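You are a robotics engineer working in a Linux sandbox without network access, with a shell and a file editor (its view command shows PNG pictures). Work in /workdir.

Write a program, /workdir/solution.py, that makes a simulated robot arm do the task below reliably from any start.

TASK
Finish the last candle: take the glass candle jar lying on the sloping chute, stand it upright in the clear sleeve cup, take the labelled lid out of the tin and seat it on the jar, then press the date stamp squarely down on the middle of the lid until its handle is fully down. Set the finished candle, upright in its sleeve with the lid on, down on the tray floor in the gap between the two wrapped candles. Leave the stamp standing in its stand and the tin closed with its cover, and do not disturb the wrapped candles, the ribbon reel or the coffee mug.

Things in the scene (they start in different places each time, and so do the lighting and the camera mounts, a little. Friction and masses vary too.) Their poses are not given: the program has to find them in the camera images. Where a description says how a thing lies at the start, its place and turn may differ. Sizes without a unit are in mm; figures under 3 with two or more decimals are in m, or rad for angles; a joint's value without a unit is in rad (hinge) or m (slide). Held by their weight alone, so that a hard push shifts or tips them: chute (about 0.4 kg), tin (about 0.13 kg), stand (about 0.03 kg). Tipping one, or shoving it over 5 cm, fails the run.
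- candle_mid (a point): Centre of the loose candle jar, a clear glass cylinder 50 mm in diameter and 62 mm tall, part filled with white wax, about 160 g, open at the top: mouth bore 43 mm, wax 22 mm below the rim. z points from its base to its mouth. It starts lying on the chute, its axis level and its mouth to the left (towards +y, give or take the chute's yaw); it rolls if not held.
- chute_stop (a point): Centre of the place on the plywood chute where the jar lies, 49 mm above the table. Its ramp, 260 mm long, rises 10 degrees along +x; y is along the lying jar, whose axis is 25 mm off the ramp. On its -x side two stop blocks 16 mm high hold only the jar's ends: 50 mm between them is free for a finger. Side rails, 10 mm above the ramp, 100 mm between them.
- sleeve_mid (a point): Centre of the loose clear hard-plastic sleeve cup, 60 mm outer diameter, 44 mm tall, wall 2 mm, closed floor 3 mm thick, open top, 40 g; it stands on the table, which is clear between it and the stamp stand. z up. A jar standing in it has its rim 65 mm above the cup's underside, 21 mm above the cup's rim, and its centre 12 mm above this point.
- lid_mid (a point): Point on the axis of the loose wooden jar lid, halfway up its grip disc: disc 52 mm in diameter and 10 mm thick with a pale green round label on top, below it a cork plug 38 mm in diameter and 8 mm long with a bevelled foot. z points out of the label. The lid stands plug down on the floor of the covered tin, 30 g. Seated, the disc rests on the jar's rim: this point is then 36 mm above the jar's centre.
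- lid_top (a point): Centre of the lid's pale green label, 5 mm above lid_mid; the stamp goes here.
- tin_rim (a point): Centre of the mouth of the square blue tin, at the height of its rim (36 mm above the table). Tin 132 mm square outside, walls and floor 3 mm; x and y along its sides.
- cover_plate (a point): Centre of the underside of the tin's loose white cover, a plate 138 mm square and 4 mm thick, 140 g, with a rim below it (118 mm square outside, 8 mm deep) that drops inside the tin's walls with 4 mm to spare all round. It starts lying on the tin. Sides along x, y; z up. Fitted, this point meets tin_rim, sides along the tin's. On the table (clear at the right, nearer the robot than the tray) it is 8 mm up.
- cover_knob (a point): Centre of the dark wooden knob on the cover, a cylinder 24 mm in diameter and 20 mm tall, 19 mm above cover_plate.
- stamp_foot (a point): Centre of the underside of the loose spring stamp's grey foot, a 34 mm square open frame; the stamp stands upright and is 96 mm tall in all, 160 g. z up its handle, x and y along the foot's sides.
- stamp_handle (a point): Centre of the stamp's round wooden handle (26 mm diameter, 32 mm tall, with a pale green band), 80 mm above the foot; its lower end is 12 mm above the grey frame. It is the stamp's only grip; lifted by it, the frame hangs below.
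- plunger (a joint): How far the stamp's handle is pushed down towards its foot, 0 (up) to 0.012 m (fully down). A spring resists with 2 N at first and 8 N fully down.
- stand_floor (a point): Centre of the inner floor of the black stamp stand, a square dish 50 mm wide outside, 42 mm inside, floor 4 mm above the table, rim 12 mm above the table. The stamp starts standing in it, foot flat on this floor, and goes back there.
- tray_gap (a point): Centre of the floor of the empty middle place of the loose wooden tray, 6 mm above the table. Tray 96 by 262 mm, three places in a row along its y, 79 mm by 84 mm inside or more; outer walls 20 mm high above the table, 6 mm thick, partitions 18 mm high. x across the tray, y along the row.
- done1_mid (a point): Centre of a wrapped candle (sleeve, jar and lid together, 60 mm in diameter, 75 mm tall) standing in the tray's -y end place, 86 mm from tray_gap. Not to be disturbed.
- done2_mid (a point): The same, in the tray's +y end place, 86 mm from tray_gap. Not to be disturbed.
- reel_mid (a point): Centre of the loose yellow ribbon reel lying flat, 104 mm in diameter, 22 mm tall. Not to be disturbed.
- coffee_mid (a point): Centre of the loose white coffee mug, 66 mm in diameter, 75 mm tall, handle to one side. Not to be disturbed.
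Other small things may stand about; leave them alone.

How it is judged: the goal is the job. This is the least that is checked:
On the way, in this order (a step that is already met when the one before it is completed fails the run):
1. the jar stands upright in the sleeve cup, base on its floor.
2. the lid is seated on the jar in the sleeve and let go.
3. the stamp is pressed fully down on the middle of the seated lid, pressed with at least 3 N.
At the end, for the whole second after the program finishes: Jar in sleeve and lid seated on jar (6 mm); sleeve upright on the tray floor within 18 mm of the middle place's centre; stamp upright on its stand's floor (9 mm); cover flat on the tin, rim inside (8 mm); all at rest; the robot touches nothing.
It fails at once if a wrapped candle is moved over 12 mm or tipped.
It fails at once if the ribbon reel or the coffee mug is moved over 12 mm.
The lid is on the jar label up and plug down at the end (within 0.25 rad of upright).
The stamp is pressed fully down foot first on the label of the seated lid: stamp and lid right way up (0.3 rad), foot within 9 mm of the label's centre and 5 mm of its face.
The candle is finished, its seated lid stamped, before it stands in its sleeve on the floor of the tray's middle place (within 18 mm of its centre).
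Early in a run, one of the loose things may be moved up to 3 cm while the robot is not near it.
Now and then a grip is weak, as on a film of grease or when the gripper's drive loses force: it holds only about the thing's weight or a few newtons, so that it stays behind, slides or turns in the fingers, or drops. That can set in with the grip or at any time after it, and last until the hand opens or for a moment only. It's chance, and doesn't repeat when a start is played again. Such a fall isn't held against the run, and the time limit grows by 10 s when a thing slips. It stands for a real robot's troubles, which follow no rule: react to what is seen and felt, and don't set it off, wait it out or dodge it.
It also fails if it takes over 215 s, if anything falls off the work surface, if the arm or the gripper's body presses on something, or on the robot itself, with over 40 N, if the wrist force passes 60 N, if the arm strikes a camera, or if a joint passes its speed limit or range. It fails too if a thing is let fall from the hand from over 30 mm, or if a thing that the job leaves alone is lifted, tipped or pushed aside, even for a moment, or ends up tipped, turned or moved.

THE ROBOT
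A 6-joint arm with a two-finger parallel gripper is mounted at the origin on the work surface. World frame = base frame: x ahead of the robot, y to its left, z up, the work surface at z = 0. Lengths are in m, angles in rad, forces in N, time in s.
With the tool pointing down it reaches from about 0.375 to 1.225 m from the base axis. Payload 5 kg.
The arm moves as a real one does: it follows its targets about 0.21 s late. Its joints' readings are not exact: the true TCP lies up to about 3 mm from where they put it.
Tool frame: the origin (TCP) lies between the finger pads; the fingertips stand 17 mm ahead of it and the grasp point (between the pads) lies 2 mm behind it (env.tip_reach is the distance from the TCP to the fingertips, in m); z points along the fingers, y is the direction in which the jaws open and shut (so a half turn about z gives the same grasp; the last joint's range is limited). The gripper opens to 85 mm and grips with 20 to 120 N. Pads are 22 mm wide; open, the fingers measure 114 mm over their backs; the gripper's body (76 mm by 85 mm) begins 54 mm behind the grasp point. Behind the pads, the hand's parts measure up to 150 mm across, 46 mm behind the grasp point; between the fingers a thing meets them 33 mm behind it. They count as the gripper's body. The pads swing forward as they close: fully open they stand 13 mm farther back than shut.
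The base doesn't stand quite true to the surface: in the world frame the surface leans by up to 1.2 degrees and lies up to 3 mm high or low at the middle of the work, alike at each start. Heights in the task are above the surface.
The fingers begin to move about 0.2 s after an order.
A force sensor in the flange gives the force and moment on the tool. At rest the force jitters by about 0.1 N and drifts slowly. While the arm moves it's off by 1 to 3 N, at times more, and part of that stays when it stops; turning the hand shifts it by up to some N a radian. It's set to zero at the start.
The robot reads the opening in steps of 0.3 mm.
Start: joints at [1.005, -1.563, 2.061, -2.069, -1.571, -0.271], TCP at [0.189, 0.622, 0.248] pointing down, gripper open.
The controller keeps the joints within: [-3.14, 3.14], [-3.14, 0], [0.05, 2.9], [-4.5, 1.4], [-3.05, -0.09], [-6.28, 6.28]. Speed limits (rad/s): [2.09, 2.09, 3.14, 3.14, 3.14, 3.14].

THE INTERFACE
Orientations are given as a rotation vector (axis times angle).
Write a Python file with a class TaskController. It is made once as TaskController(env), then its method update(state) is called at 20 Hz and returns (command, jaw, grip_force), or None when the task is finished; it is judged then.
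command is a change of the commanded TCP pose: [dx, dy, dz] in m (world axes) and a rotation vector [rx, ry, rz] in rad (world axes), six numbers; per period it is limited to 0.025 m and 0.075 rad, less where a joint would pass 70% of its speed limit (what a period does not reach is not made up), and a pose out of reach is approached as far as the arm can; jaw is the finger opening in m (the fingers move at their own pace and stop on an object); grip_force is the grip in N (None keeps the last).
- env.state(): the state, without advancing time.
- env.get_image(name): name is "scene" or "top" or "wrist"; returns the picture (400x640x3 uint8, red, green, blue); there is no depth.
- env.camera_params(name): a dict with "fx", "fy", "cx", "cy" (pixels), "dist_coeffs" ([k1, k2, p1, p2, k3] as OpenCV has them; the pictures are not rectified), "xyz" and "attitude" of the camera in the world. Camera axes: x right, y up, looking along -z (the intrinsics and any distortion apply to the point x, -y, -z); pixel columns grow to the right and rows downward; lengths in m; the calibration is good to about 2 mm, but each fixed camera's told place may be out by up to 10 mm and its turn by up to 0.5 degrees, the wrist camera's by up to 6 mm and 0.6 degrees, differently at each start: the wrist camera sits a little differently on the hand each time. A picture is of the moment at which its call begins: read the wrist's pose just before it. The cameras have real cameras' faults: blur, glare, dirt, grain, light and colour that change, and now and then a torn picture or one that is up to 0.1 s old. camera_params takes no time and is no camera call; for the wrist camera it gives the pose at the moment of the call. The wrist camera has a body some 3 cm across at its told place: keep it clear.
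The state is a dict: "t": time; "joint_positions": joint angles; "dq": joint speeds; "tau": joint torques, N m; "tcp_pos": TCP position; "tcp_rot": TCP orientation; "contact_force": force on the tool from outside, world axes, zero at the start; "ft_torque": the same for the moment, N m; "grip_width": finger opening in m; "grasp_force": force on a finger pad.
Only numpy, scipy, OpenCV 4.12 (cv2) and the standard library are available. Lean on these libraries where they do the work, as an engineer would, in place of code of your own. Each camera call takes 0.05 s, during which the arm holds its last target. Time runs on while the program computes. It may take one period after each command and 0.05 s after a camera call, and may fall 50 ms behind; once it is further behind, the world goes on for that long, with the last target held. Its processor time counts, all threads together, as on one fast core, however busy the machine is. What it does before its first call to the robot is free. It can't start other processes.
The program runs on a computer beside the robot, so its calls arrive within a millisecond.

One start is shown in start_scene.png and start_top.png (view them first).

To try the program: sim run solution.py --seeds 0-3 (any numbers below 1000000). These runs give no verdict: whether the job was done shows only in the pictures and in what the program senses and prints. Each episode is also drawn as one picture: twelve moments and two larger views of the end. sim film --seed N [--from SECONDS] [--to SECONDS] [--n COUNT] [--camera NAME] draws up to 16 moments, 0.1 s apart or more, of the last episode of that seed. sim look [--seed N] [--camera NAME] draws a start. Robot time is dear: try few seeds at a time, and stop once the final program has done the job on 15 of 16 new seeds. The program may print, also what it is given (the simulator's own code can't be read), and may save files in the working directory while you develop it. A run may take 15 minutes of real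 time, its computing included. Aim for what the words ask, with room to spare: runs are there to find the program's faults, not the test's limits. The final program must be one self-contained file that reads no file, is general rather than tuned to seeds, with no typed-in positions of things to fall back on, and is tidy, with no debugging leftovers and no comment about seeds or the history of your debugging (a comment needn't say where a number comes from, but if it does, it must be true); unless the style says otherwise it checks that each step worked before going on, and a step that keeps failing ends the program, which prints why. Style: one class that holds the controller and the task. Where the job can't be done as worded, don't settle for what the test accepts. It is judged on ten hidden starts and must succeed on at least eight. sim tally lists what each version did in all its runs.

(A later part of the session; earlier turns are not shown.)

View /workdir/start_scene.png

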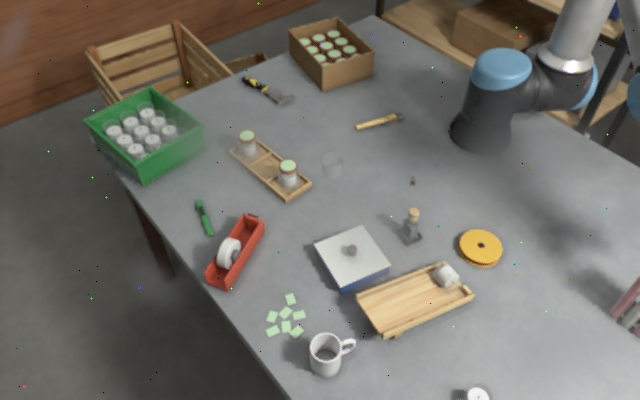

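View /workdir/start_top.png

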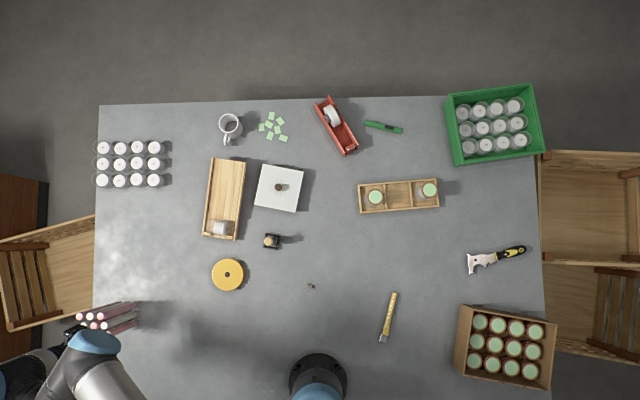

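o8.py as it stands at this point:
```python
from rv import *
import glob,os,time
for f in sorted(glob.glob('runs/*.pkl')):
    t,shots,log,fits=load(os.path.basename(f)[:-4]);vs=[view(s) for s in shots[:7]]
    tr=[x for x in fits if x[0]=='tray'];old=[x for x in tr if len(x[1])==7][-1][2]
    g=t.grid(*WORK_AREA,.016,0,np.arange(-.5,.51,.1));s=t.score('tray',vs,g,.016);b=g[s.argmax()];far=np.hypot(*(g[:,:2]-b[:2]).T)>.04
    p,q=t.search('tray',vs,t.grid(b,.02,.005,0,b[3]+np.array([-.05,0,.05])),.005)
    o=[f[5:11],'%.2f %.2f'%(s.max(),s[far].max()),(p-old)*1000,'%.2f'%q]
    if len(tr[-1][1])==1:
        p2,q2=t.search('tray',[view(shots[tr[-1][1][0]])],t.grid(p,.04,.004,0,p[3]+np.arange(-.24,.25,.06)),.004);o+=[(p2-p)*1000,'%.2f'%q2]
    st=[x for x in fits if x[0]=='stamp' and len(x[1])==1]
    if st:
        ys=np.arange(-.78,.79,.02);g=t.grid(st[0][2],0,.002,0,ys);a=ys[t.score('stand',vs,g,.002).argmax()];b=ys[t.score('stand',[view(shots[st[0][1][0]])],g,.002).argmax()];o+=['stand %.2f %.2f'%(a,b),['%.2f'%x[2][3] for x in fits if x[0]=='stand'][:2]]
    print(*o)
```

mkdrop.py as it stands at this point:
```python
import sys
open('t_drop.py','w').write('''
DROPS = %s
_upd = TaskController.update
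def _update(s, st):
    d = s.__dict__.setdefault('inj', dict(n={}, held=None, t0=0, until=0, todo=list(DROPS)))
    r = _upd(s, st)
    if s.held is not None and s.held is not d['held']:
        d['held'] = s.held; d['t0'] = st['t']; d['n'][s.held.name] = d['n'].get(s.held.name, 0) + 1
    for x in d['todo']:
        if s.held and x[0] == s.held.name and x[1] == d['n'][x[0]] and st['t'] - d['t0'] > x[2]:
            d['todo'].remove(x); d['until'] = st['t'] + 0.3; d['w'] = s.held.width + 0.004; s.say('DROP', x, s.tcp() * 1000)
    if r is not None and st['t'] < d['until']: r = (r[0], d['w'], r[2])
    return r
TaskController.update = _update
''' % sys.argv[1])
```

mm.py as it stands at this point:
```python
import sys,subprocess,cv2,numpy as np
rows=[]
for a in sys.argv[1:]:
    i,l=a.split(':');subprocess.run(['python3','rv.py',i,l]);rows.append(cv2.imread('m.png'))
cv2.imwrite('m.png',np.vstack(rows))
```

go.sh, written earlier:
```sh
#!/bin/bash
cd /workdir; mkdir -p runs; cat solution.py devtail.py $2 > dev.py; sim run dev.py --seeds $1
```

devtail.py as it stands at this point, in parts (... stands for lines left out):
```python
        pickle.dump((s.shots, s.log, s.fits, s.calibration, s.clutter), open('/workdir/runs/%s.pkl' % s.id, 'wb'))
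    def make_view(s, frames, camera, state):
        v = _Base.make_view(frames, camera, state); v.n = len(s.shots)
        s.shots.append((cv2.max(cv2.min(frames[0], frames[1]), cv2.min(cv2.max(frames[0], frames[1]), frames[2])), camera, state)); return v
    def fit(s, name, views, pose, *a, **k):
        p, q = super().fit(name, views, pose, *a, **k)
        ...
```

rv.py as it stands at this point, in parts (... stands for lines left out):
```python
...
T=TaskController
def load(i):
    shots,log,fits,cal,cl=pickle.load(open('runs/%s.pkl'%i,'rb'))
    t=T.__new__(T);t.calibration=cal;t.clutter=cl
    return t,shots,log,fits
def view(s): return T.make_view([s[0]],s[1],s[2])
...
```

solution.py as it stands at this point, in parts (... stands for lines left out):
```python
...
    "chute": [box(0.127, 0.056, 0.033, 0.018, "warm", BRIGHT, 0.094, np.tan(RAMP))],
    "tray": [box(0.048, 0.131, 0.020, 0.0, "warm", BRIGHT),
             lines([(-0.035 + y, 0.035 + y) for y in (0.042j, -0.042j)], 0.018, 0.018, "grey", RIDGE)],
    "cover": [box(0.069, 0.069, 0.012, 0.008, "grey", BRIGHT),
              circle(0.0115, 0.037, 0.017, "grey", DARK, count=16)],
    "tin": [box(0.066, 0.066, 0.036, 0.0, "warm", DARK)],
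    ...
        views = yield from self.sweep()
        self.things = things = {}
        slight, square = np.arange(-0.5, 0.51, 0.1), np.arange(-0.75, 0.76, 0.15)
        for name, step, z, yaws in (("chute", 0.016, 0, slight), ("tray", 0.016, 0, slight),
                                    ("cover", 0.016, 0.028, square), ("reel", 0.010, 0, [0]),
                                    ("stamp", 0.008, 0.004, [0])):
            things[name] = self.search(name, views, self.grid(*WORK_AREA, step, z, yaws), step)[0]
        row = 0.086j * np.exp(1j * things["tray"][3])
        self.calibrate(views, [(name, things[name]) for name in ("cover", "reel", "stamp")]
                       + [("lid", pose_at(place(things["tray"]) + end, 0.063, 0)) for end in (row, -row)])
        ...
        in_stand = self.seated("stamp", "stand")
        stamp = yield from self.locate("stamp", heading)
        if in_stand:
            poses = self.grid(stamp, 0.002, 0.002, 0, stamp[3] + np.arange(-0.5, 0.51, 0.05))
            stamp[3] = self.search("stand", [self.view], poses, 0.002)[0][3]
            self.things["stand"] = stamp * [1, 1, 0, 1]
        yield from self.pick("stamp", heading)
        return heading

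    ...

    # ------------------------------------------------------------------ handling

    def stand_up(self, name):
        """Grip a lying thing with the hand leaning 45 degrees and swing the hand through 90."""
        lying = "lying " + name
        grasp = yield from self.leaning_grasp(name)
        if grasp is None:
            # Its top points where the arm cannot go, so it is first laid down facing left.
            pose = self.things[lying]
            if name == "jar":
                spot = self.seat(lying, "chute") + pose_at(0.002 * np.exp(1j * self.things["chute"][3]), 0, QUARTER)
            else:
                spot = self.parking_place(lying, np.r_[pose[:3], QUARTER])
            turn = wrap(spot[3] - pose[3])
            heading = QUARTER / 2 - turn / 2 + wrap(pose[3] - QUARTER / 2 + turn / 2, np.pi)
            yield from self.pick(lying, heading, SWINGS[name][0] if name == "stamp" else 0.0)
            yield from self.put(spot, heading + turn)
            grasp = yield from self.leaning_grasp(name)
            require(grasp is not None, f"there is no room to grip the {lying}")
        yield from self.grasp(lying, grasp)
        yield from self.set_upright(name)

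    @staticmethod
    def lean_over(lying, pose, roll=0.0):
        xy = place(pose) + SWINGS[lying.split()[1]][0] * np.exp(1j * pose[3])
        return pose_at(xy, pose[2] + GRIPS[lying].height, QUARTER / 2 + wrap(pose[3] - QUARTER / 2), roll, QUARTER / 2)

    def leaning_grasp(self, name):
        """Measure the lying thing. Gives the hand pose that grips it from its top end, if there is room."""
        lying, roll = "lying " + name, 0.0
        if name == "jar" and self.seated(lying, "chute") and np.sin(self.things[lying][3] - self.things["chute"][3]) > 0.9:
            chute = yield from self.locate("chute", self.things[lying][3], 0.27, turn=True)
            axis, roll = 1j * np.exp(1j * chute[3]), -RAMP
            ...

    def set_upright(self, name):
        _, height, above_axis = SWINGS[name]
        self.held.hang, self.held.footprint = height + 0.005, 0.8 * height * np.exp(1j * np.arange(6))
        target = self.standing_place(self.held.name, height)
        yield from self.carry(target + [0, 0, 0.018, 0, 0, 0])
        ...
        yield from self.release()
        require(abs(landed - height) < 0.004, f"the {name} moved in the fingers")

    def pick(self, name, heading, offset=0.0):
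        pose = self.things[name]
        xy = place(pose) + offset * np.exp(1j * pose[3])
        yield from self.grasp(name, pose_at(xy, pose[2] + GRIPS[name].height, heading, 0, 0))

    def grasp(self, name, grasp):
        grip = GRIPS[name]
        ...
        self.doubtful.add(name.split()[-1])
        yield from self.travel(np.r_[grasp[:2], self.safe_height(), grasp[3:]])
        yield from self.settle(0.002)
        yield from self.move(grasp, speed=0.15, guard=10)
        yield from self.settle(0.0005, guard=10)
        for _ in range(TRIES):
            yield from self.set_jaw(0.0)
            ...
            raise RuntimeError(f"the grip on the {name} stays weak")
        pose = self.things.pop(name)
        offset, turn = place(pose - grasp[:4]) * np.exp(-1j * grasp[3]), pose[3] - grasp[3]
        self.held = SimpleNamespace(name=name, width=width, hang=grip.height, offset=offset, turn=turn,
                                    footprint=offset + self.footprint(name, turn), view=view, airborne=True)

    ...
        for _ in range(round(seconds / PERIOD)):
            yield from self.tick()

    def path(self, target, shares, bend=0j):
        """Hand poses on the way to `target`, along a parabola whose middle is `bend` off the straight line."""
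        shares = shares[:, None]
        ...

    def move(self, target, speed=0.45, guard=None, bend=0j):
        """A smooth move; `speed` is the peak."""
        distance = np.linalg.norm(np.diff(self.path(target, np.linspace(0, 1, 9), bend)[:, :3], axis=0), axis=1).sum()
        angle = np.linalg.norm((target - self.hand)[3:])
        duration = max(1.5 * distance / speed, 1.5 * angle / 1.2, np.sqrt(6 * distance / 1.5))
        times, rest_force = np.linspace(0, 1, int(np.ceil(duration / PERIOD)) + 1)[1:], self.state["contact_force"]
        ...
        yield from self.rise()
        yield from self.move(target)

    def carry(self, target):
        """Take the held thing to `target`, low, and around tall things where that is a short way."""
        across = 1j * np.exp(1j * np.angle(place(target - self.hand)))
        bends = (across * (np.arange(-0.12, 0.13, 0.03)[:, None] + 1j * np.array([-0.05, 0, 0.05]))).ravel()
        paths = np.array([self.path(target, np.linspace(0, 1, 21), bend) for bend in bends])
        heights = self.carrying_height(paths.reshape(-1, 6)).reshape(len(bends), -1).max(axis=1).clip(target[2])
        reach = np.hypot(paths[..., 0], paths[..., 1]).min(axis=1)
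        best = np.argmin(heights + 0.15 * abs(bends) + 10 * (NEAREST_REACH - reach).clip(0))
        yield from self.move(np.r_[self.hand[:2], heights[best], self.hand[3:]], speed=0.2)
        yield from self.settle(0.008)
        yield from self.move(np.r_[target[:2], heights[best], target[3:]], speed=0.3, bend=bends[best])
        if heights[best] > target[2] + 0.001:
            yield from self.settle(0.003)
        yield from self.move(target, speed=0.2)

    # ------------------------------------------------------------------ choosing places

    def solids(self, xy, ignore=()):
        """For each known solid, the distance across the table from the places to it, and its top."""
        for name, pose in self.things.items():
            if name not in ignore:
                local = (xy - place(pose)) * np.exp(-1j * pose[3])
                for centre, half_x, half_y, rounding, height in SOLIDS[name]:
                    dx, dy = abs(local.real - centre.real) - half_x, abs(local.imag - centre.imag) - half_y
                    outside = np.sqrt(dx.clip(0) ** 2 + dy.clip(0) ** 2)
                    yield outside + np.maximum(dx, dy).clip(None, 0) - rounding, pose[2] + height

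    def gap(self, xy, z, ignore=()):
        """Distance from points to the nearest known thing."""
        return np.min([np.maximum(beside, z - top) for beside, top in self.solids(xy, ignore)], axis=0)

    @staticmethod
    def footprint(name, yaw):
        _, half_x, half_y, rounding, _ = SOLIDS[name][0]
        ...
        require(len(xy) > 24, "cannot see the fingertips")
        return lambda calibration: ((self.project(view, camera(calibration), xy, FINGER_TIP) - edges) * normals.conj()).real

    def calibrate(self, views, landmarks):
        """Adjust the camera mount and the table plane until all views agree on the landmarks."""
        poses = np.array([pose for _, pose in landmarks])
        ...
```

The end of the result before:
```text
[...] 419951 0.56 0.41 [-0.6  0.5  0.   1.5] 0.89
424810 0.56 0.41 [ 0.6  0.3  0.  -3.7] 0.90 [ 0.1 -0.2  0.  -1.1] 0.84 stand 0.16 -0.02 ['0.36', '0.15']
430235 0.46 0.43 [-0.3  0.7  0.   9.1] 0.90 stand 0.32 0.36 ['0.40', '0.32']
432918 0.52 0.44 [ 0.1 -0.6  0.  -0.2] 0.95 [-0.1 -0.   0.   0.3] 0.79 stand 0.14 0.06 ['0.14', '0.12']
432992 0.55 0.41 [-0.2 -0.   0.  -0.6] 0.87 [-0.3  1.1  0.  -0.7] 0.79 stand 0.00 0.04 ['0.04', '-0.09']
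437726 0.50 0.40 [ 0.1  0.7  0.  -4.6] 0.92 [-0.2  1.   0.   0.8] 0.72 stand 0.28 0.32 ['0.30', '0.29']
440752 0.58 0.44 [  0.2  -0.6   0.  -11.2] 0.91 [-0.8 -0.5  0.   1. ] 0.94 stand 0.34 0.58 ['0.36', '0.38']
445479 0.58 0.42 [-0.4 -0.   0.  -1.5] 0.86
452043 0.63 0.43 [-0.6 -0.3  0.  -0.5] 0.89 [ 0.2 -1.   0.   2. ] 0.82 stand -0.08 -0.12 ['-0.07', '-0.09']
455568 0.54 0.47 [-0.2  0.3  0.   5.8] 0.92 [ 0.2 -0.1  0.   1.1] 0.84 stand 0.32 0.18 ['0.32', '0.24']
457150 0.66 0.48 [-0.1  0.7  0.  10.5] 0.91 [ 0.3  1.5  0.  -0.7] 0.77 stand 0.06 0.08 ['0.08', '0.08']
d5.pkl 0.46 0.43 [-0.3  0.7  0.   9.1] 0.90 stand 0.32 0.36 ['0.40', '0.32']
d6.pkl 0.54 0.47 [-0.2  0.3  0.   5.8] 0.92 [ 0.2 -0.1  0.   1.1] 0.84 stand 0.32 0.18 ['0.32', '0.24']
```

```bash
cd /workdir; cat > o8.py <<'E'
from rv import *
import glob,os,time
for f in sorted(glob.glob('runs/4*.pkl')):
    t,shots,log,fits=load(os.path.basename(f)[:-4]);vs=[view(s) for s in shots[:7]]
    st=[x for x in fits if x[0]=='stamp' and len(x[1])==1]
    if st:
        o=[]
        for V in (vs,[view(shots[st[0][1][0]])]):
            p,q=max((t.fit('stand',V,np.r_[st[0][2][:2],0,y],True) for y in np.arange(-.75,.76,.15)),key=lambda x:x[1]);o+=[(p-st[0][2]*[1,1,0,0])*1000,'%.2f'%q]
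        print(f,*o)
E
python3 o8.py
```

```text
runs/414057.pkl [  0.5  -0.6   0.  337.6] 0.75 [ -2.2  -1.6   0.  226.6] 0.53
runs/418095.pkl [  -2.6    0.4    0.  -153.1] 0.69 [   2.8   -1.2    0.  -182.2] 0.58
runs/424810.pkl [ -0.8   1.    0.  398.1] 0.58 [ -2.2  -2.2   0.  228. ] 0.53
runs/430235.pkl [ -3.6  -5.1   0.  320.9] 0.64 [ -2.   -2.    0.  308.7] 0.56
runs/432918.pkl [  2.6   1.3   0.  140.5] 0.82 [ -1.9  -0.3   0.  110.1] 0.58
runs/432992.pkl [-0.  -1.4  0.  38.4] 0.63 [   1.2   -1.3    0.  -442.4] 0.39
runs/437726.pkl [  0.7  -0.9   0.  300.1] 0.62 [  1.3  -0.9   0.  293.9] 0.81
runs/440752.pkl [  2.   -2.2   0.  365.3] 0.68 [  0.4  -2.    0.  375.7] 0.81
runs/452043.pkl [  2.1  -0.9   0.  -74.3] 0.76 [  0.3  -1.1   0.  -89.6] 0.89
runs/455568.pkl [  3.1  -0.2   0.  315.6] 0.68 [ -0.5   0.5   0.  207.6] 0.53
runs/457150.pkl [-0.5  0.5  0.  79.5] 0.76 [-1.1 -0.6  0.  70.6] 0.58
```

```bash
cd /workdir; python3 - <<'E'
s=open('solution.py').read()
def between(a,b): return s[s.index(a):s.index(b)]
def rep(a,b):
    global s
    assert s.count(a)>=1,a
    s=s.replace(a,b)
rep(between("            poses = self.grid(stamp, 0.002",'        yield from self.pick("stamp"'),'''            self.things["stand"][:2] = stamp[:2]
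''')
rep('    "cover": [box','''    "loaded tray": [box(0.048, 0.131, 0.020, 0.0, "warm", BRIGHT),
                    circle(0.0213, 0.081, 0.081, "green", BRIGHT, 0.086j, 12),
                    circle(0.0213, 0.081, 0.081, "green", BRIGHT, -0.086j, 12)],
    "cover": [box''')
rep('("tray", 0.016, 0, slight)','("loaded tray", 0.016, 0, slight)')
rep('''        row = 0.086j''','''        things["tray"] = things.pop("loaded tray")
        row = 0.086j''')
open('solution.py','w').write(s)
E
python3 mkdrop.py "[('lying jar',1,1.15),('cover',2,2.2),('candle',1,1.5)]"; ./go.sh 13-14 t_drop.py > out.txt;  grep -vE 'fit (tin|stand)|grip [0-9]' out.txt
```

```text
seed 13: stopped at 232.09 s: the program stopped with an error, or used up its computing time (232.09 s, 4.14 s of it while the program computed)
  peaks (forces smoothed over 0.04 s; joint_speed as a share of its limit): {'wrist_N': 25.49, 'joint_speed': 0.47}
  printed:
    Traceback (most recent call last):
      File "/workdir/dev.py", line 1157, in _update
        r = _upd(s, st)
      File "/workdir/dev.py", line 1124, in update
        if r is None or (len(s.log) % 400 == 0 and s.held): s.dump()
                                                            ~~~~~~^^
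      File "/workdir/dev.py", line 1127, in dump
        pickle.dump((s.shots, s.log, s.fits, s.calibration, s.clutter), open('/workdir/runs/%s.pkl' % s.id, 'wb'))
        ~~~~~~~~~~~^^^^^^^^^^^^^^^^^^^^^^^^^^^^^^^^^^^^^^^^^^^^^^^^^^^^^^^^^^^^^^^^^^^^^^^^^^^^^^^^^^^^^^^^^^^^^^^
    OSError: [Errno 27] File too large
    id 454284
    14.2 calib [ -2.2  -4.3  -4.5  -2.5   0.7   4.8 -15.3 -14.8 -11.6]
    14.2 fit mug v0 [765.  151.5   0.    0. ] 1.00 
    17.5 fit sleeve v7 [395.7 171.    0.    0. ] 0.75 
    21.6 creep None True above floor 7.0
    24.9 fit chute v8 [542.3 328.4   0.  -17.7] 0.76 [-1.   0.2  0.  -3.7]
    29.5 DROP ('lying jar', 1, 1.15) [539.4 329.1 104.4]
    30 s, put jar in sleeve: the lying jar slipped out of the fingers
    33.5 HUNT v10 lying jar [ 536.5  326.1   24.  1924.7] 0.72
    36.8 HUNT v11 lying jar [ 536.6  326.6   25.3 1928. ] 0.64
    38.2 fit chute v13 [541.3 329.5   0.  -27.1] 0.69 [-0.9  1.1  0.  -9.4]
    42 s, put jar in sleeve: the fingers closed to 55 mm on the lying jar
    45.3 HUNT v15 lying jar [ 544.4  322.9   24.  1820. ] 0.81
    48.5 HUNT v16 lying jar [ 544.6  323.    25.3 1834.1] 0.71
    50.0 fit chute v18 [546.4 332.5   0.  -49.1] 0.69 [  5.1   3.    0.  -22. ]
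    58.9 creep lying jar True above floor 25.6
    60 s, put jar in sleeve: the jar moved in the fingers
    62.8 HUNT v20 jar [ 515.5  203.4    0.  1770. ] 0.81
    66.1 HUNT v21 jar [ 515.   203.2    0.7 1770. ] 0.83
    67.9 fit sleeve v23 [396.7 170.5   0.    0. ] 0.77 [ 1.  -0.5  0.   0. ]
    69.4 fit jar v24 [ 514.9  203.1    0.  1770. ] 0.86 [-0.1 -0.1  0.   0. ]
    78.8 creep jar True above floor 3.8
    80.9 fit jar v27 [ 397.5  170.6    3.  1770. ] 0.86 [0.8 0.2 0.  0. ]
    82.8 fit cover v28 [657.1  18.   28.  151.8] 0.94 [-0.2  0.2  0.  -0.4]
    90.8 creep cover True above floor 3.5
    95.3 fit lid v32 [659.8  11.5   3.  148.7] 1.00 [ 2.  -6.4  0.   0. ]
    98 s: the grip on the lid is weak, gripping again
    105.9 creep lid True above floor 3.8
    108.0 fit lid v36 [397.2 171.   57.  148.7] 1.00 [-0.2  0.4  0.   0. ]
    109.9 fit stamp v37 [ 473.6 -109.1    4.    73.3] 0.44 [-0.  -0.1  0.   0. ]
    111.0 fit stamp v38 [ 473.1 -109.4    4.    73.3] 0.92 [-0.5 -0.5  0.   0. ]
    118.4 creep stamp True above floor 5.6
    122.5 creep stamp True above floor 2.6
    130.1 creep stamp True above floor 4.2
    132.4 fit stamp v42 [ 473.  -109.2    4.    73.3] 0.97 [-0.   0.2  0.   0. ]
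    135.7 fit cover v44 [470.3  29.9   0.  151.7] 0.94 [ 0.3 -0.1  0.  -0.1]
    141.2 DROP ('cover', 2, 2.2) [658.1  17.7 120.5]
    142 s, close tin: the cover slipped out of the fingers
    145.2 HUNT v46 cover [656.9  16.8  28.  147.9] 0.98
    148.5 HUNT v47 cover [657.4  16.8  27.6 148.6] 0.96
    150.6 fit tray v49 [ 555.7 -316.4    0.    73.3] 0.91 [-0.1  0.5  0.  -0.6]
    153.1 fit lid v50 [397.3 170.9  57.  148.7] 1.00 [ 0.  -0.1  0.   0. ]
    157.8 DROP ('candle', 1, 1.5) [425.2 138.4 140.9]
    158 s, put candle in tray: the candle slipped out of the fingers
    162.1 HUNT v52 candle [ 671.7  -31.9   40.  -167.8] 0.14
    165.4 HUNT v53 candle [ 668.4   -7.1   38.9 -167.8] 0.07
    178.9 HUNT v55 candle [ 733.9 -113.8   20.  -167.8] 0.31
    184.0 HUNT v62 candle [ 754.4 -121.    12.3 -167.8] 0.16
    184 s, put candle in tray: cannot find the candle
    186.8 HUNT v64 candle [ 345.1   17.6    0.  -167.8] 0.10
    189.8 HUNT v65 candle [ 326.1   49.6    0.  -167.8] 0.00
    203.1 HUNT v67 candle [ 736.3 -114.8   16.3 -167.8] 0.35
    207.9 HUNT v74 candle [ 783.4 -109.6   -4.2 -167.8] 0.21
    208 s, put candle in tray: cannot find the candle
    210.8 HUNT v76 candle [ 345.2   17.6    0.  -167.8] 0.13
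    213.8 HUNT v77 candle [ 326.2   49.6    0.  -167.8] 0.00
    227.1 HUNT v79 candle [ 736.1 -114.8   16.2 -167.8] 0.32
    232.1 HUNT v86 candle [ 780.7 -107.9   -7.6 -167.8] 0.15
    232 s, put candle in tray: cannot find the candle
    Stopped: 'put candle in tray' failed 4 times
seed 14: ran (61.24 s, 2.44 s of it while the program computed)
  peaks (forces smoothed over 0.04 s; joint_speed as a share of its limit): {'wrist_N': 58.15, 'joint_speed': 0.44}
  printed:
    id 450743
    14.2 calib [  0.8   4.9  -1.7  -2.2  -0.9   2.4 -17.1 -16.5 -12.6]
    14.2 fit mug v0 [766.  204.7   0.    0. ] 1.00 
    17.2 fit sleeve v7 [536.3 111.1   0.    0. ] 0.77 
    20.9 creep None True above floor 7.7
    24.5 fit chute v8 [529.5 312.    0.  161. ] 0.73 [-1.3 -0.1  0.  -0.3]
    29.2 DROP ('lying jar', 1, 1.15) [519.  313.  104.5]
    30 s, put jar in sleeve: the lying jar slipped out of the fingers
    33.2 HUNT v10 lying jar [ 435.8  286.6    0.  1485.6] 0.76
    36.5 HUNT v11 lying jar [ 435.3  286.8    1.7 1493.2] 0.64
    38.0 fit lying jar v13 [ 435.4  286.4    0.  1499.7] 0.68 [ 0.1 -0.4  0.   6.5]
    40 s, put jar in sleeve: unexpected contact
    43.3 HUNT v14 jar [ 437.   278.1    0.  1499.7] 0.64
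    46.5 HUNT v15 lying jar [ 435.1  286.8    2.  1490.6] 0.66
    48.0 fit lying jar v17 [ 435.3  286.3    0.  1493.4] 0.66 [ 0.2 -0.5  0.   2.8]
    50 s, put jar in sleeve: unexpected contact
    53.2 HUNT v18 jar [ 436.3  278.     0.  1493.4] 0.64
    56.5 HUNT v19 lying jar [ 435.2  286.7    1.9 1494.3] 0.67
    58.0 fit lying jar v21 [ 435.3  286.3    0.  1485.1] 0.62 [ 0.1 -0.4  0.  -9.2]
    60 s, put jar in sleeve: unexpected contact
    Stopped: 'put jar in sleeve' failed 4 times
seed 13 drawn, picture: /workdir/pics/film_37_13.png
seed 14 drawn, picture: /workdir/pics/film_37_14.png
2 run
```

```bash
cd /workdir; python3 mm.py 450743:[10,11,13] ; python3 rv.py 450743 log 39.6 40.8; sim film --seed 13 --from 156.5 --to 160 --n 12; sim film --seed 13 --from 37 --to 60 --n 12 --camera wrist
```

View /workdir/m.png

View /workdir/pics/film_37_13.png

```text
39.61 [ 435.4  286.4   38.2 1499.7    0.     0. ] [ 0.3  0.1 29.6] [ 0.6 -0.1  0.1] [ 3.   3.5 -0.8] w 72.0 f 0.0 None
39.66 [ 435.4  286.4   34.4 1499.7    0.     0. ] [ 0.3  0.1 26.9] [ 0.5 -0.2  0.4] [2.7 3.2 0.5] w 72.0 f 0.0 None
39.71 [ 435.4  286.4   31.5 1499.7    0.     0. ] [ 0.3  0.1 23.7] [ 0.6  0.3 -0.2] [3.3 2.9 1.3] w 72.0 f 0.0 None
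39.76 [ 435.4  286.4   29.6 1499.7    0.     0. ] [ 0.2  0.  19.8] [ 0.5 -0.2 -0.3] [4.6 2.6 0.2] w 72.0 f 0.0 None
39.81 [ 435.4  286.4   29.  1499.7    0.     0. ] [ 0.1  0.  15.4] [ 0.5 -0.1  0.2] [ 3.7  3.4 -0.6] w 72.0 f 0.0 None
39.86 [ 435.4  286.4   29.  1499.7    0.     0. ] [ 0.1  0.  11. ] [ 0.  -0.5 -0.5] [3.1 2.3 0.2] w 72.0 f 0.0 None
39.91 [ 435.4  286.4   29.  1499.7    0.     0. ] [ 0.  -0.   7.4] [ 0.2  0.3 -0.4] [4.1 0.6 0.4] w 72.0 f 0.0 None
39.96 [ 435.4  286.4   29.  1499.7    0.     0. ] [-0.  -0.   4.9] [ 0.3  0.3 -0.5] [ 1.5  1.5 -0.3] w 72.0 f 0.0 None
40.01 [ 435.4  286.4   29.  1499.7    0.     0. ] [-0.1 -0.   3.1] [-4.  -1.3 19.1] [-41.  182.7   3.5] w 72.0 f 10.2 None
40.06 [ 435.4  286.3   33.9 1499.7    0.     0. ] [ 0.  0. -3.] [-9.6 -2.5 39.8] [-78.  415.7   9. ] w 72.0 f 19.8 None
40.11 [ 435.4  286.3   33.9 1499.7    0.     0. ] [ 0.6  0.1 -3.2] [-6.7 -0.2 26. ] [ -4.2 277.7   0.8] w 72.0 f 12.9 None
40.16 [ 435.4  286.3   33.9 1499.7    0.     0. ] [ 0.8  0.3 -3. ] [-0.3 -0.1 -0.7] [-1.3  3.3 -0.2] w 72.0 f 0.0 None
40.21 [ 435.4  286.3   33.9 1499.7    0.     0. ] [ 0.5  0.2 -2.5] [-0.5 -0.2 -0.1] [2.1 4.  0.5] w 72.0 f 0.0 None
40.26 [ 435.4  286.3   33.9 1499.7    0.     0. ] [ 0.1  0.1 -2. ] [-0.1  0.2  0.2] [ 2.7  2.9 -0.9] w 72.0 f 0.0 None
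40.31 [ 435.4  286.3   33.9 1499.7    0.     0. ] [ 0.1  0.  -1.4] [ 0.   0.4 -0.1] [ 3.   1.8 -0.2] w 72.0 f 0.0 None
40.36 [ 435.4  286.3   33.9 1499.7    0.     0. ] [ 0.   0.  -0.9] [ 0.1  0.7 -0. ] [2.6 2.5 0. ] w 72.0 f 0.0 None
40.41 [ 435.4  286.3   33.9 1499.7    0.     0. ] [ 0.   0.  -0.5] [ 0.2  0.6 -0.2] [ 3.2  2.4 -0. ] w 72.0 f 0.0 None
40.46 [ 435.4  286.3   35.6 1499.7    0.     0. ] [ 0.  0. -2.] [ 0.4  0.5 -0.1] [3.  3.2 0.3] w 72.0 f 0.0 None
40.51 [ 435.4  286.3   40.3 1499.7    0.     0. ] [ 0.   0.  -6.6] [ 0.3  0.5 -0.5] [ 3.   2.4 -0.6] w 72.0 f 0.0 None
40.56 [ 435.4  286.3   47.6 1499.7    0.     0. ] [ -0.   -0.  -13.7] [ 0.1  0.5 -1.1] [3.  0.8 0.1] w 72.0 f 0.0 None
40.61 [ 435.4  286.3   56.7 1499.7    0.     0. ] [ -0.1  -0.  -22.1] [-0.1  0.1 -1.5] [3.3 1.7 0.5] w 72.0 f 0.0 None
40.66 [ 435.4  286.3   67.3 1499.7    0.     0. ] [ -0.2  -0.1 -30.8] [ 0.3 -0.6 -1.3] [3.7 1.9 0.5] w 72.0 f 0.0 None
40.71 [ 435.4  286.3   78.6 1499.7    0.     0. ] [ -0.2  -0.1 -38.6] [ 0.4 -0.  -1.6] [ 2.1 -0.2  0.5] w 72.0 f 0.0 None
40.76 [ 435.4  286.3   90.3 1499.7    0.     0. ] [ -0.2  -0.1 -45. ] [ 0.3 -0.1 -1.9] [ 3.3  1.1 -1.8] w 72.0 f 0.0 None
picture: /workdir/pics/part_0_13.png
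picture: /workdir/pics/part_1_13.png
```

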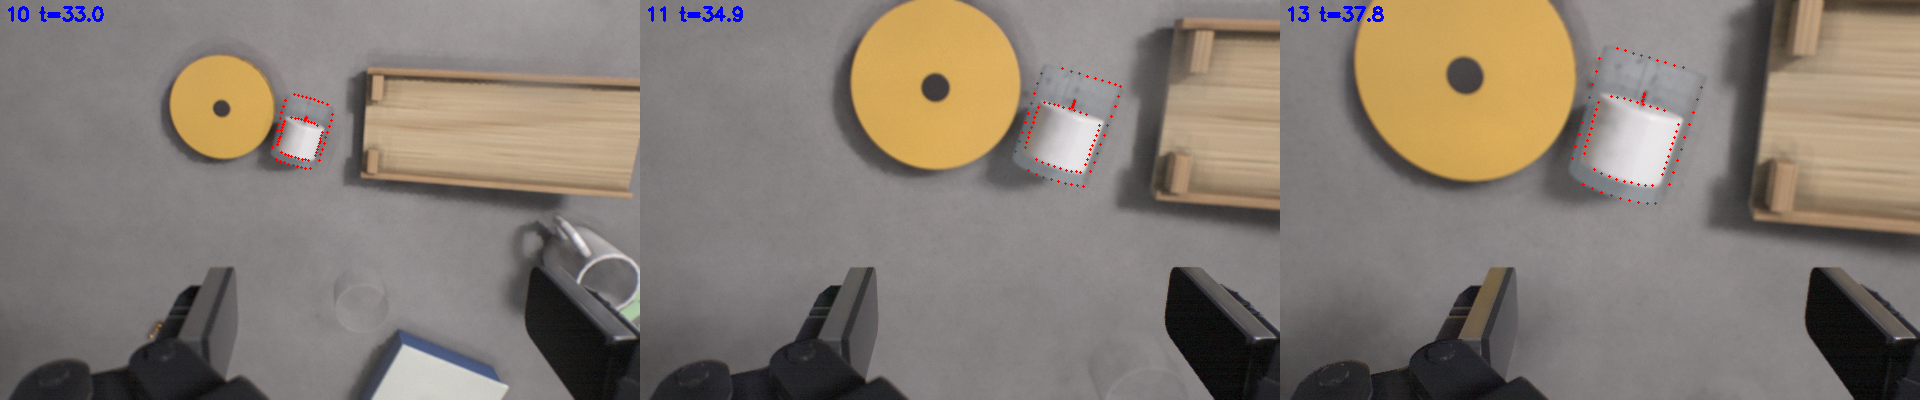

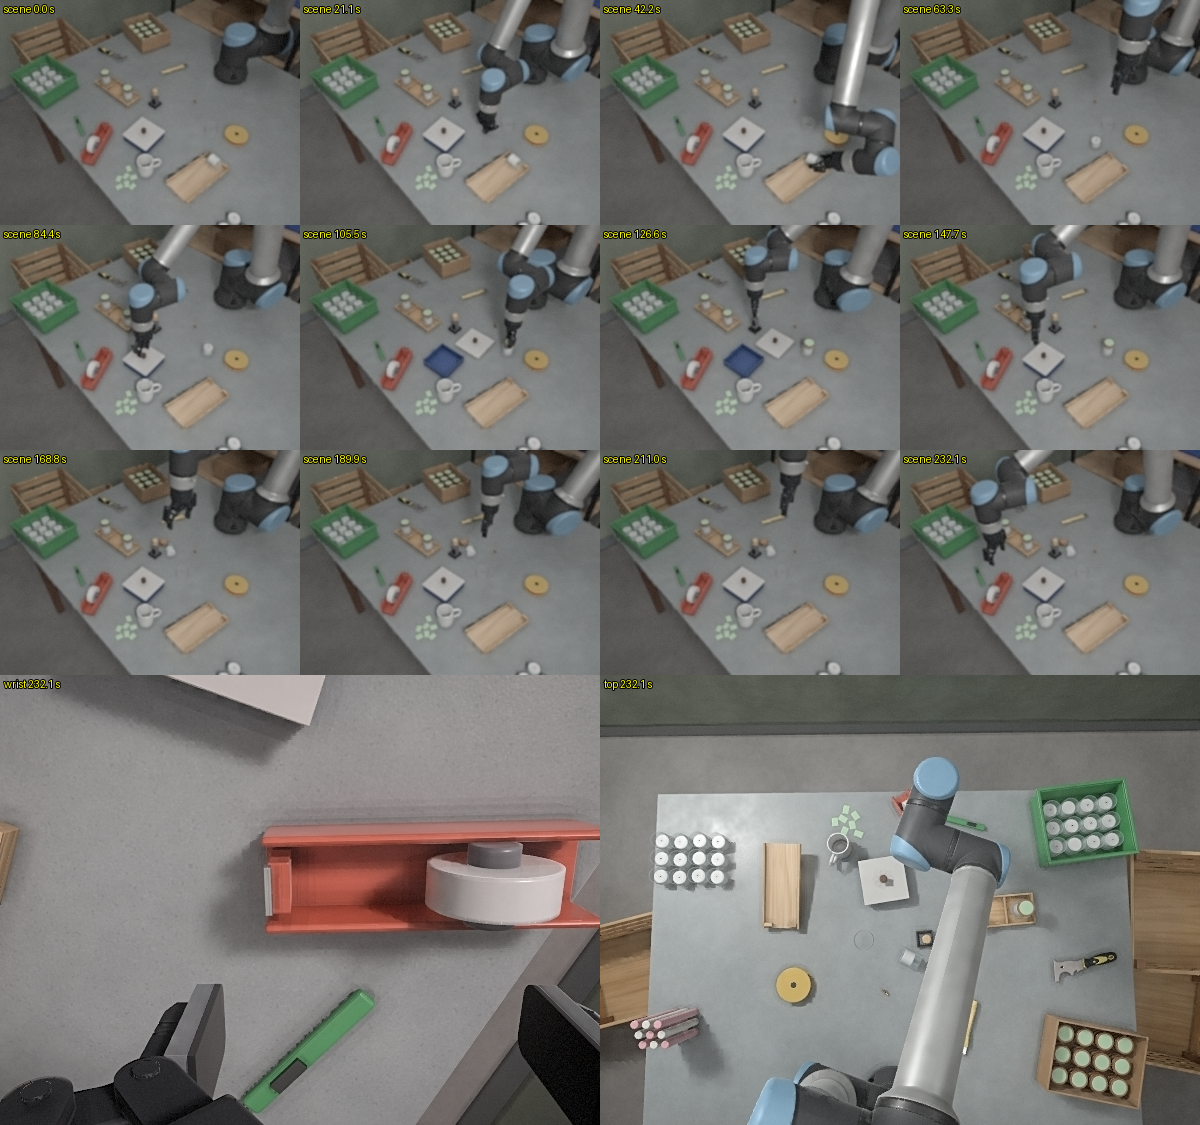

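```bash
cd /workdir; python3 - <<'E'
s=open('solution.py').read()
def between(a,b): return s[s.index(a):s.index(b)]
def rep(a,b):
    global s
    assert s.count(a)>=1,a
    s=s.replace(a,b)
rep('self.things["chute"][3]) > 0.9:','self.things["chute"][3]) > 0.99:')
rep(between("    def stand_up(self","    @staticmethod\n    def lean_over"),'''    def stand_up(self, name):
        """Grip a lying thing with the hand leaning 45 degrees and swing the hand through 90."""
        grasp = yield from self.leaning_grasp(name)
        if grasp is None:
            yield from self.lay_down_again(name)
            grasp = yield from self.leaning_grasp(name)
            require(grasp is not None, f"there is no room to stand the {name} up")
        yield from self.grasp("lying " + name, grasp)
        yield from self.set_upright(name)

    def lay_down_again(self, name):
        """Grip a lying thing from above and lay it where the leaning hand has room, its top to the left."""
        lying = "lying " + name
        pose, grip = self.things[lying], GRIPS[lying]
        if name == "jar":
            spot = self.seat(lying, "chute") + pose_at(0.002 * np.exp(1j * self.things["chute"][3]), 0, QUARTER)
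        else:
            spot = self.parking_place(lying, np.r_[pose[:3], QUARTER])
        turn = wrap(spot[3] - pose[3])
        heading = QUARTER / 2 - turn / 2 + wrap(pose[3] - QUARTER / 2 + turn / 2, np.pi)
        xy = place(pose) + MODELS[lying][0].xy.mean() * np.exp(1j * pose[3])
        hands = np.array([pose_at(xy, pose[2] + grip.height + up, heading, 0, 0) for up in np.linspace(0, 0.009, 7)])
        hands = hands[self.clearance(hands, grip.opening, ignore=(lying,)) > 0.001]
        require(len(hands), f"there is no room to grip the {lying}")
        yield from self.grasp(lying, hands[0])
        yield from self.put(spot, heading + turn)

''')
rep('''    def pick(self, name, heading, offset=0.0):
        pose = self.things[name]
        xy = place(pose) + offset * np.exp(1j * pose[3])
        yield from self.grasp(name, pose_at(xy, pose[2] + GRIPS[name].height, heading, 0, 0))
''','''    def pick(self, name, heading):
        yield from self.grasp(name, np.r_[self.things[name][:3] + [0, 0, GRIPS[name].height], heading, 0, 0])
''')
rep("hang=grip.height, offset","hang=grasp[2] - pose[2], offset")
rep('''        yield from self.move(grasp, speed=0.15, guard=10)
''','''        if self.tries:      # after a setback the thing may lie badly
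            yield from self.move(grasp + [0, 0, 0.022, 0, 0, 0], speed=0.15, guard=10)
        yield from self.move(grasp, speed=0.02 if self.tries else 0.15, guard=10)
''')
rep(between("    def path(self","        distance = np.linalg.norm(np.diff"),'''    def path(self, target, shares, bend=(0j, 0j)):
        """Hand poses on a Bezier curve to `target`, whose inner control points are `bend` off the straight line."""
        aside = 3 * shares * (1 - shares) * ((1 - shares) * bend[0] + shares * bend[1])
        poses = self.hand + (target - self.hand) * shares[:, None]
        poses[:, :2] += np.c_[aside.real, aside.imag]
        return poses

    def move(self, target, speed=0.45, guard=None, bend=(0j, 0j)):
        """A smooth move; `speed` is the peak."""
''')
rep('''        distance = np.linalg.norm(np.diff(self.path(target, np.linspace(0, 1, 9), bend)[:, :3], axis=0), axis=1).sum()
''','''        distance = 8 * np.linalg.norm(np.diff(self.path(target, np.linspace(0, 1, 9), bend)[:, :3], axis=0), axis=1).max()
''')
rep(between("    def carry(self","    # ------------------------------------------------------------------ choosing"),'''    def carry(self, target):
        """Take the held thing to `target`, low, and around tall things where that is a short way."""
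        height, bend = self.plan_route(target)
        yield from self.move(np.r_[self.hand[:2], height, self.hand[3:]], speed=0.2)
        yield from self.settle(0.008)
        yield from self.move(np.r_[target[:2], height, target[3:]], speed=0.35, bend=bend)
        if height > target[2] + 0.001:
            yield from self.settle(0.003)
        yield from self.move(target, speed=0.2)

    def plan_route(self, target):
        """The carrying height and the bend of the route with the least sum of height and detour."""
        way = place(target - self.hand)
        asides = 1j * np.exp(1j * np.angle(way)) * np.array([0, 0.07, -0.07, 0.15, -0.15, 0.25, -0.25])
        bends = [(first, second) for first in np.r_[asides, asides[1:] - way / 3]
                 for second in np.r_[asides, asides[1:] + way / 3]]
        paths = np.array([self.path(target, np.linspace(0, 1, 25), bend) for bend in bends])
        xy = paths[..., 0] + 1j * paths[..., 1]
        detours = 0.15 * abs(np.diff(xy)).sum(axis=1) + 0.02 * abs(np.array(bends)).sum(axis=1)
        detours += 10 * ((NEAREST_REACH - abs(xy)).clip(0) + (abs(xy) - 0.75).clip(0)).max(axis=1)
        lowest = max(target[2], self.carrying_height(paths[0, [0, -1]]).max())
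        best = (np.inf, None, None)
        for batch in np.array_split(np.argsort(detours), 12):
            if lowest + detours[batch[0]] >= best[0]:
                break
            heights = self.carrying_height(paths[batch].reshape(-1, 6)).reshape(len(batch), -1).max(axis=1).clip(lowest)
            index = np.argmin(heights + detours[batch])
            if heights[index] + detours[batch[index]] < best[0]:
                best = (heights[index] + detours[batch[index]], heights[index], bends[batch[index]])
        return best[1:]

''')
rep("self.held.hang, self.held.footprint = height + 0.005,","self.held.hang, self.held.footprint = height + 0.007,")
open('solution.py','w').write(s)
s=open('devtail.py').read()
s=s.replace("s.shots.append((cv2.max(cv2.min(frames[0], frames[1]), cv2.min(cv2.max(frames[0], frames[1]), frames[2])), camera","s.shots.append((cv2.imencode('.jpg', cv2.max(cv2.min(frames[0], frames[1]), cv2.min(cv2.max(frames[0], frames[1]), frames[2])), [1, 96, cv2.IMWRITE_JPEG_SAMPLING_FACTOR, cv2.IMWRITE_JPEG_SAMPLING_FACTOR_444])[1], camera")
s=s.replace("    def calibrate(",'''    def plan_route(s, t):
        t0 = time.process_time(); r = super().plan_route(t); s.say('route', s.held.name, 'bottom %.0f' % ((r[0] - s.held.hang) * 1000), np.round(r[1], 2) * 100, '%.2f s' % (time.process_time() - t0)); return r
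    def calibrate(''')
open('devtail.py','w').write(s)
s=open('rv.py').read()
s=s.replace("    t=T.__new__","    shots=[(cv2.imdecode(x[0],1) if x[0].ndim<3 else x[0],*x[1:]) for x in shots]\n    t=T.__new__")
open('rv.py','w').write(s)
E
python3 mkdrop.py "[('lying jar',1,1.15),('candle',1,1.5)]"; ./go.sh 13-14 t_drop.py > out.txt;  grep -vE 'fit (tin|stand|cover|lid|stamp)|grip [0-9]' out.txt
```

```text
seed 13: ran (186.72 s, 5.47 s of it while the program computed)
  peaks (forces smoothed over 0.04 s; joint_speed as a share of its limit): {'wrist_N': 25.91, 'joint_speed': 0.44}
  printed:
    id 454284
    14.2 calib [ -2.2  -4.3  -4.5  -2.5   0.7   4.8 -15.3 -14.8 -11.6]
    14.2 fit mug v0 [765.  151.5   0.    0. ] 1.00 
    18.7 fit sleeve v7 [395.7 171.    0.    0. ] 0.75 
    22.7 creep None True above floor 7.0
    26.1 fit chute v8 [542.2 328.4   0.  -17.5] 0.76 [-1.   0.2  0.  -3.6]
    29.4 route lying jar bottom 57 [0.+0.j 0.+0.j] 0.02 s
    30.6 DROP ('lying jar', 1, 1.15) [539.4 328.2 106.4]
    31 s, put jar in sleeve: the lying jar slipped out of the fingers
    34.6 HUNT v10 jar [ 422.6  323.3    0.  1670.1] 0.56
    38.0 HUNT v11 jar [ 429.2  324.5    7.2 1670.1] 0.40
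    51.1 HUNT v13 lying jar [ 421.   335.7   -0.8 1557.3] 0.55
    57.2 HUNT v20 lying jar [ 421.1  335.9    1.4 1573.5] 0.51
    58.7 fit lying jar v22 [ 420.8  335.4    0.  1558.8] 0.49 [ -0.3  -0.5   0.  -14.7]
    63.6 route lying jar bottom 37 [-6.-3.j  0.+0.j] 0.02 s
    70.2 creep lying jar True above floor 16.0
    73.2 fit sleeve v24 [396.7 170.5   0.    0. ] 0.81 [ 1.  -0.5  0.   0. ]
    74.7 fit jar v25 [ 509.8  187.     0.  1744.2] 0.83 [ 0.5 -1.9  0.   0. ]
    78.6 route jar bottom 59 [0.+0.j 0.+0.j] 0.02 s
    85.1 creep jar True above floor 4.0
    87.2 fit jar v28 [ 397.4  170.6    3.  1744.2] 0.86 [0.7 0.1 0.  0. ]
    92.2 route cover bottom 90 [0.+0.j 0.+0.j] 0.02 s
    97.1 creep cover True above floor 3.5
    104.8 route lid bottom 80 [0.+0.j 0.+0.j] 0.01 s
    111.0 creep lid True above floor 3.8
    117.5 route stamp bottom 90 [0.+0.j 0.+0.j] 0.01 s
    122.1 creep stamp True above floor 5.7
    126.2 creep stamp True above floor 2.6
    127.1 route stamp bottom 90 [0.+0.j 0.+0.j] 0.01 s
    133.6 creep stamp True above floor 4.2
    142.5 route cover bottom 90 [0.+0.j 0.+0.j] 0.02 s
    148.8 creep cover True above floor 4.7
    153.3 fit tray v47 [ 555.8 -316.2    0.    75.5] 0.84 [-0.   0.8  0.   1.6]
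    158.9 route candle bottom 35 [  0.+0.j -24.-8.j] 0.04 s
    160.5 DROP ('candle', 1, 1.5) [407.   92.7  80. ]
    161 s, put candle in tray: the candle slipped out of the fingers
    165.1 HUNT v50 candle [409.5  28.1   0.  449.9] 1.00
    168.1 HUNT v51 candle [409.9  28.1   3.2 449.9] 0.82
    170.0 fit tray v53 [ 555.7 -316.1    0.    75.5] 0.84 [-0.1  0.   0.  -0. ]
    175.3 route candle bottom 35 [-14. -6.j  -2.-14.j] 0.02 s
    182.9 creep candle True above floor 4.6
    185.3 fit candle v56 [ 560.3 -316.4    6.   787.2] 0.90 [ 4.6 -0.2  0.   0. ]
    Finished after 185 s.
seed 14: stopped at 215.01 s: out of time (215.01 s, 3.15 s of it while the program computed)
  peaks (forces smoothed over 0.04 s; joint_speed as a share of its limit): {'wrist_N': 25.53, 'joint_speed': 0.47}
  printed:
    id 450743
    14.2 calib [  0.8   4.9  -1.7  -2.2  -0.9   2.4 -17.1 -16.5 -12.6]
    14.2 fit mug v0 [766.  204.7   0.    0. ] 1.00 
    17.7 fit sleeve v7 [536.3 111.    0.    0. ] 0.75 
    21.4 creep None True above floor 7.7
    25.0 fit chute v8 [529.6 312.    0.  159.9] 0.76 [-1.2 -0.   0.  -1.4]
    28.6 route lying jar bottom 57 [0.+0.j 0.+0.j] 0.02 s
    29.7 DROP ('lying jar', 1, 1.15) [519.1 313.  106.5]
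    30 s, put jar in sleeve: the lying jar slipped out of the fingers
    33.8 HUNT v10 lying jar [ 425.5  301.1    0.  1600.9] 0.72
    37.1 HUNT v11 lying jar [ 425.2  301.9    3.4 1605.8] 0.72
    38.6 fit lying jar v13 [ 425.3  301.1    0.  1606.1] 0.69 [ 0.  -0.7  0.   0.3]
    42.8 route lying jar bottom 57 [-0.+0.j -0.+0.j] 0.02 s
    47.0 creep lying jar True above floor 4.7
    49.3 fit chute v16 [530.5 313.    0.  154.7] 0.73 [ 0.9  0.9  0.  -5.2]
    54.1 route lying jar bottom 57 [0.+0.j 0.+0.j] 0.01 s
    60.9 creep lying jar True above floor 15.7
    63.9 fit sleeve v18 [537.3 110.5   0.    0. ] 0.79 [ 1.  -0.6  0.   0. ]
    65.4 fit jar v19 [ 405.8  171.7    0.  1793.7] 0.78 [ 1.7 -2.2  0.   0. ]
    69.3 route jar bottom 59 [0.+0.j 0.+0.j] 0.02 s
    76.0 creep jar True above floor 4.4
    78.1 fit jar v22 [ 538.1  110.6    3.  1793.7] 0.86 [0.8 0.2 0.  0. ]
    82.8 route cover bottom 51 [0.+0.j 0.-7.j] 0.01 s
    87.4 creep cover True above floor 3.4
    94.8 route lid bottom 80 [0.+0.j 0.+0.j] 0.02 s
    100.4 creep lid True above floor 4.3
    106.9 route stamp bottom 90 [-0.+0.j -0.+0.j] 0.02 s
    111.3 creep stamp True above floor 6.8
    115.4 creep stamp True above floor 2.7
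    116.3 route stamp bottom 90 [0.+0.j 0.+0.j] 0.01 s
    122.8 creep stamp True above floor 4.2
    131.8 route cover bottom 51 [0.+0.j 0.-7.j] 0.02 s
    137.6 creep cover True above floor 4.8
    141.9 fit tray v41 [ 601.  -266.3    0.    62.6] 0.79 [-0.5  2.   0.  -3.2]
    146.9 route candle bottom 55 [  7. +1.j -23.-17.j] 0.06 s
    148.5 DROP ('candle', 1, 1.5) [553.9  18.1 100.4]
    149 s, put candle in tray: the candle slipped out of the fingers
    152.6 HUNT v44 candle [ 503.2 -145.     0.  -552.1] 0.30
    155.6 HUNT v45 candle [ 488.9 -156.9    2.9 -552.1] 0.12
    169.4 HUNT v47 candle [ 740.1 -114.5   14.1 -552.1] 0.38
    174.1 HUNT v54 candle [ 762.3 -119.1    2.  -552.1] 0.28
    174 s, put candle in tray: cannot find the candle
    176.7 HUNT v56 candle [ 503.  -144.5    0.  -552.1] 0.35
    179.8 HUNT v57 candle [ 488.9 -155.9    7.6 -552.1] 0.13
    193.5 HUNT v59 candle [ 519.4  350.2   43.  -552.1] 0.14
    198.3 HUNT v66 candle [ 532.3  353.7   37.7 -552.1] 0.11
    198 s, put candle in tray: cannot find the candle
    201.4 HUNT v68 candle [ 502.6 -144.7    0.  -552.1] 0.30
    204.4 HUNT v69 candle [ 527.2 -158.7    0.  -552.1] 0.17
seed 13 drawn, picture: /workdir/pics/film_39_13.png
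seed 14 drawn, picture: /workdir/pics/film_39_14.png
2 run
```

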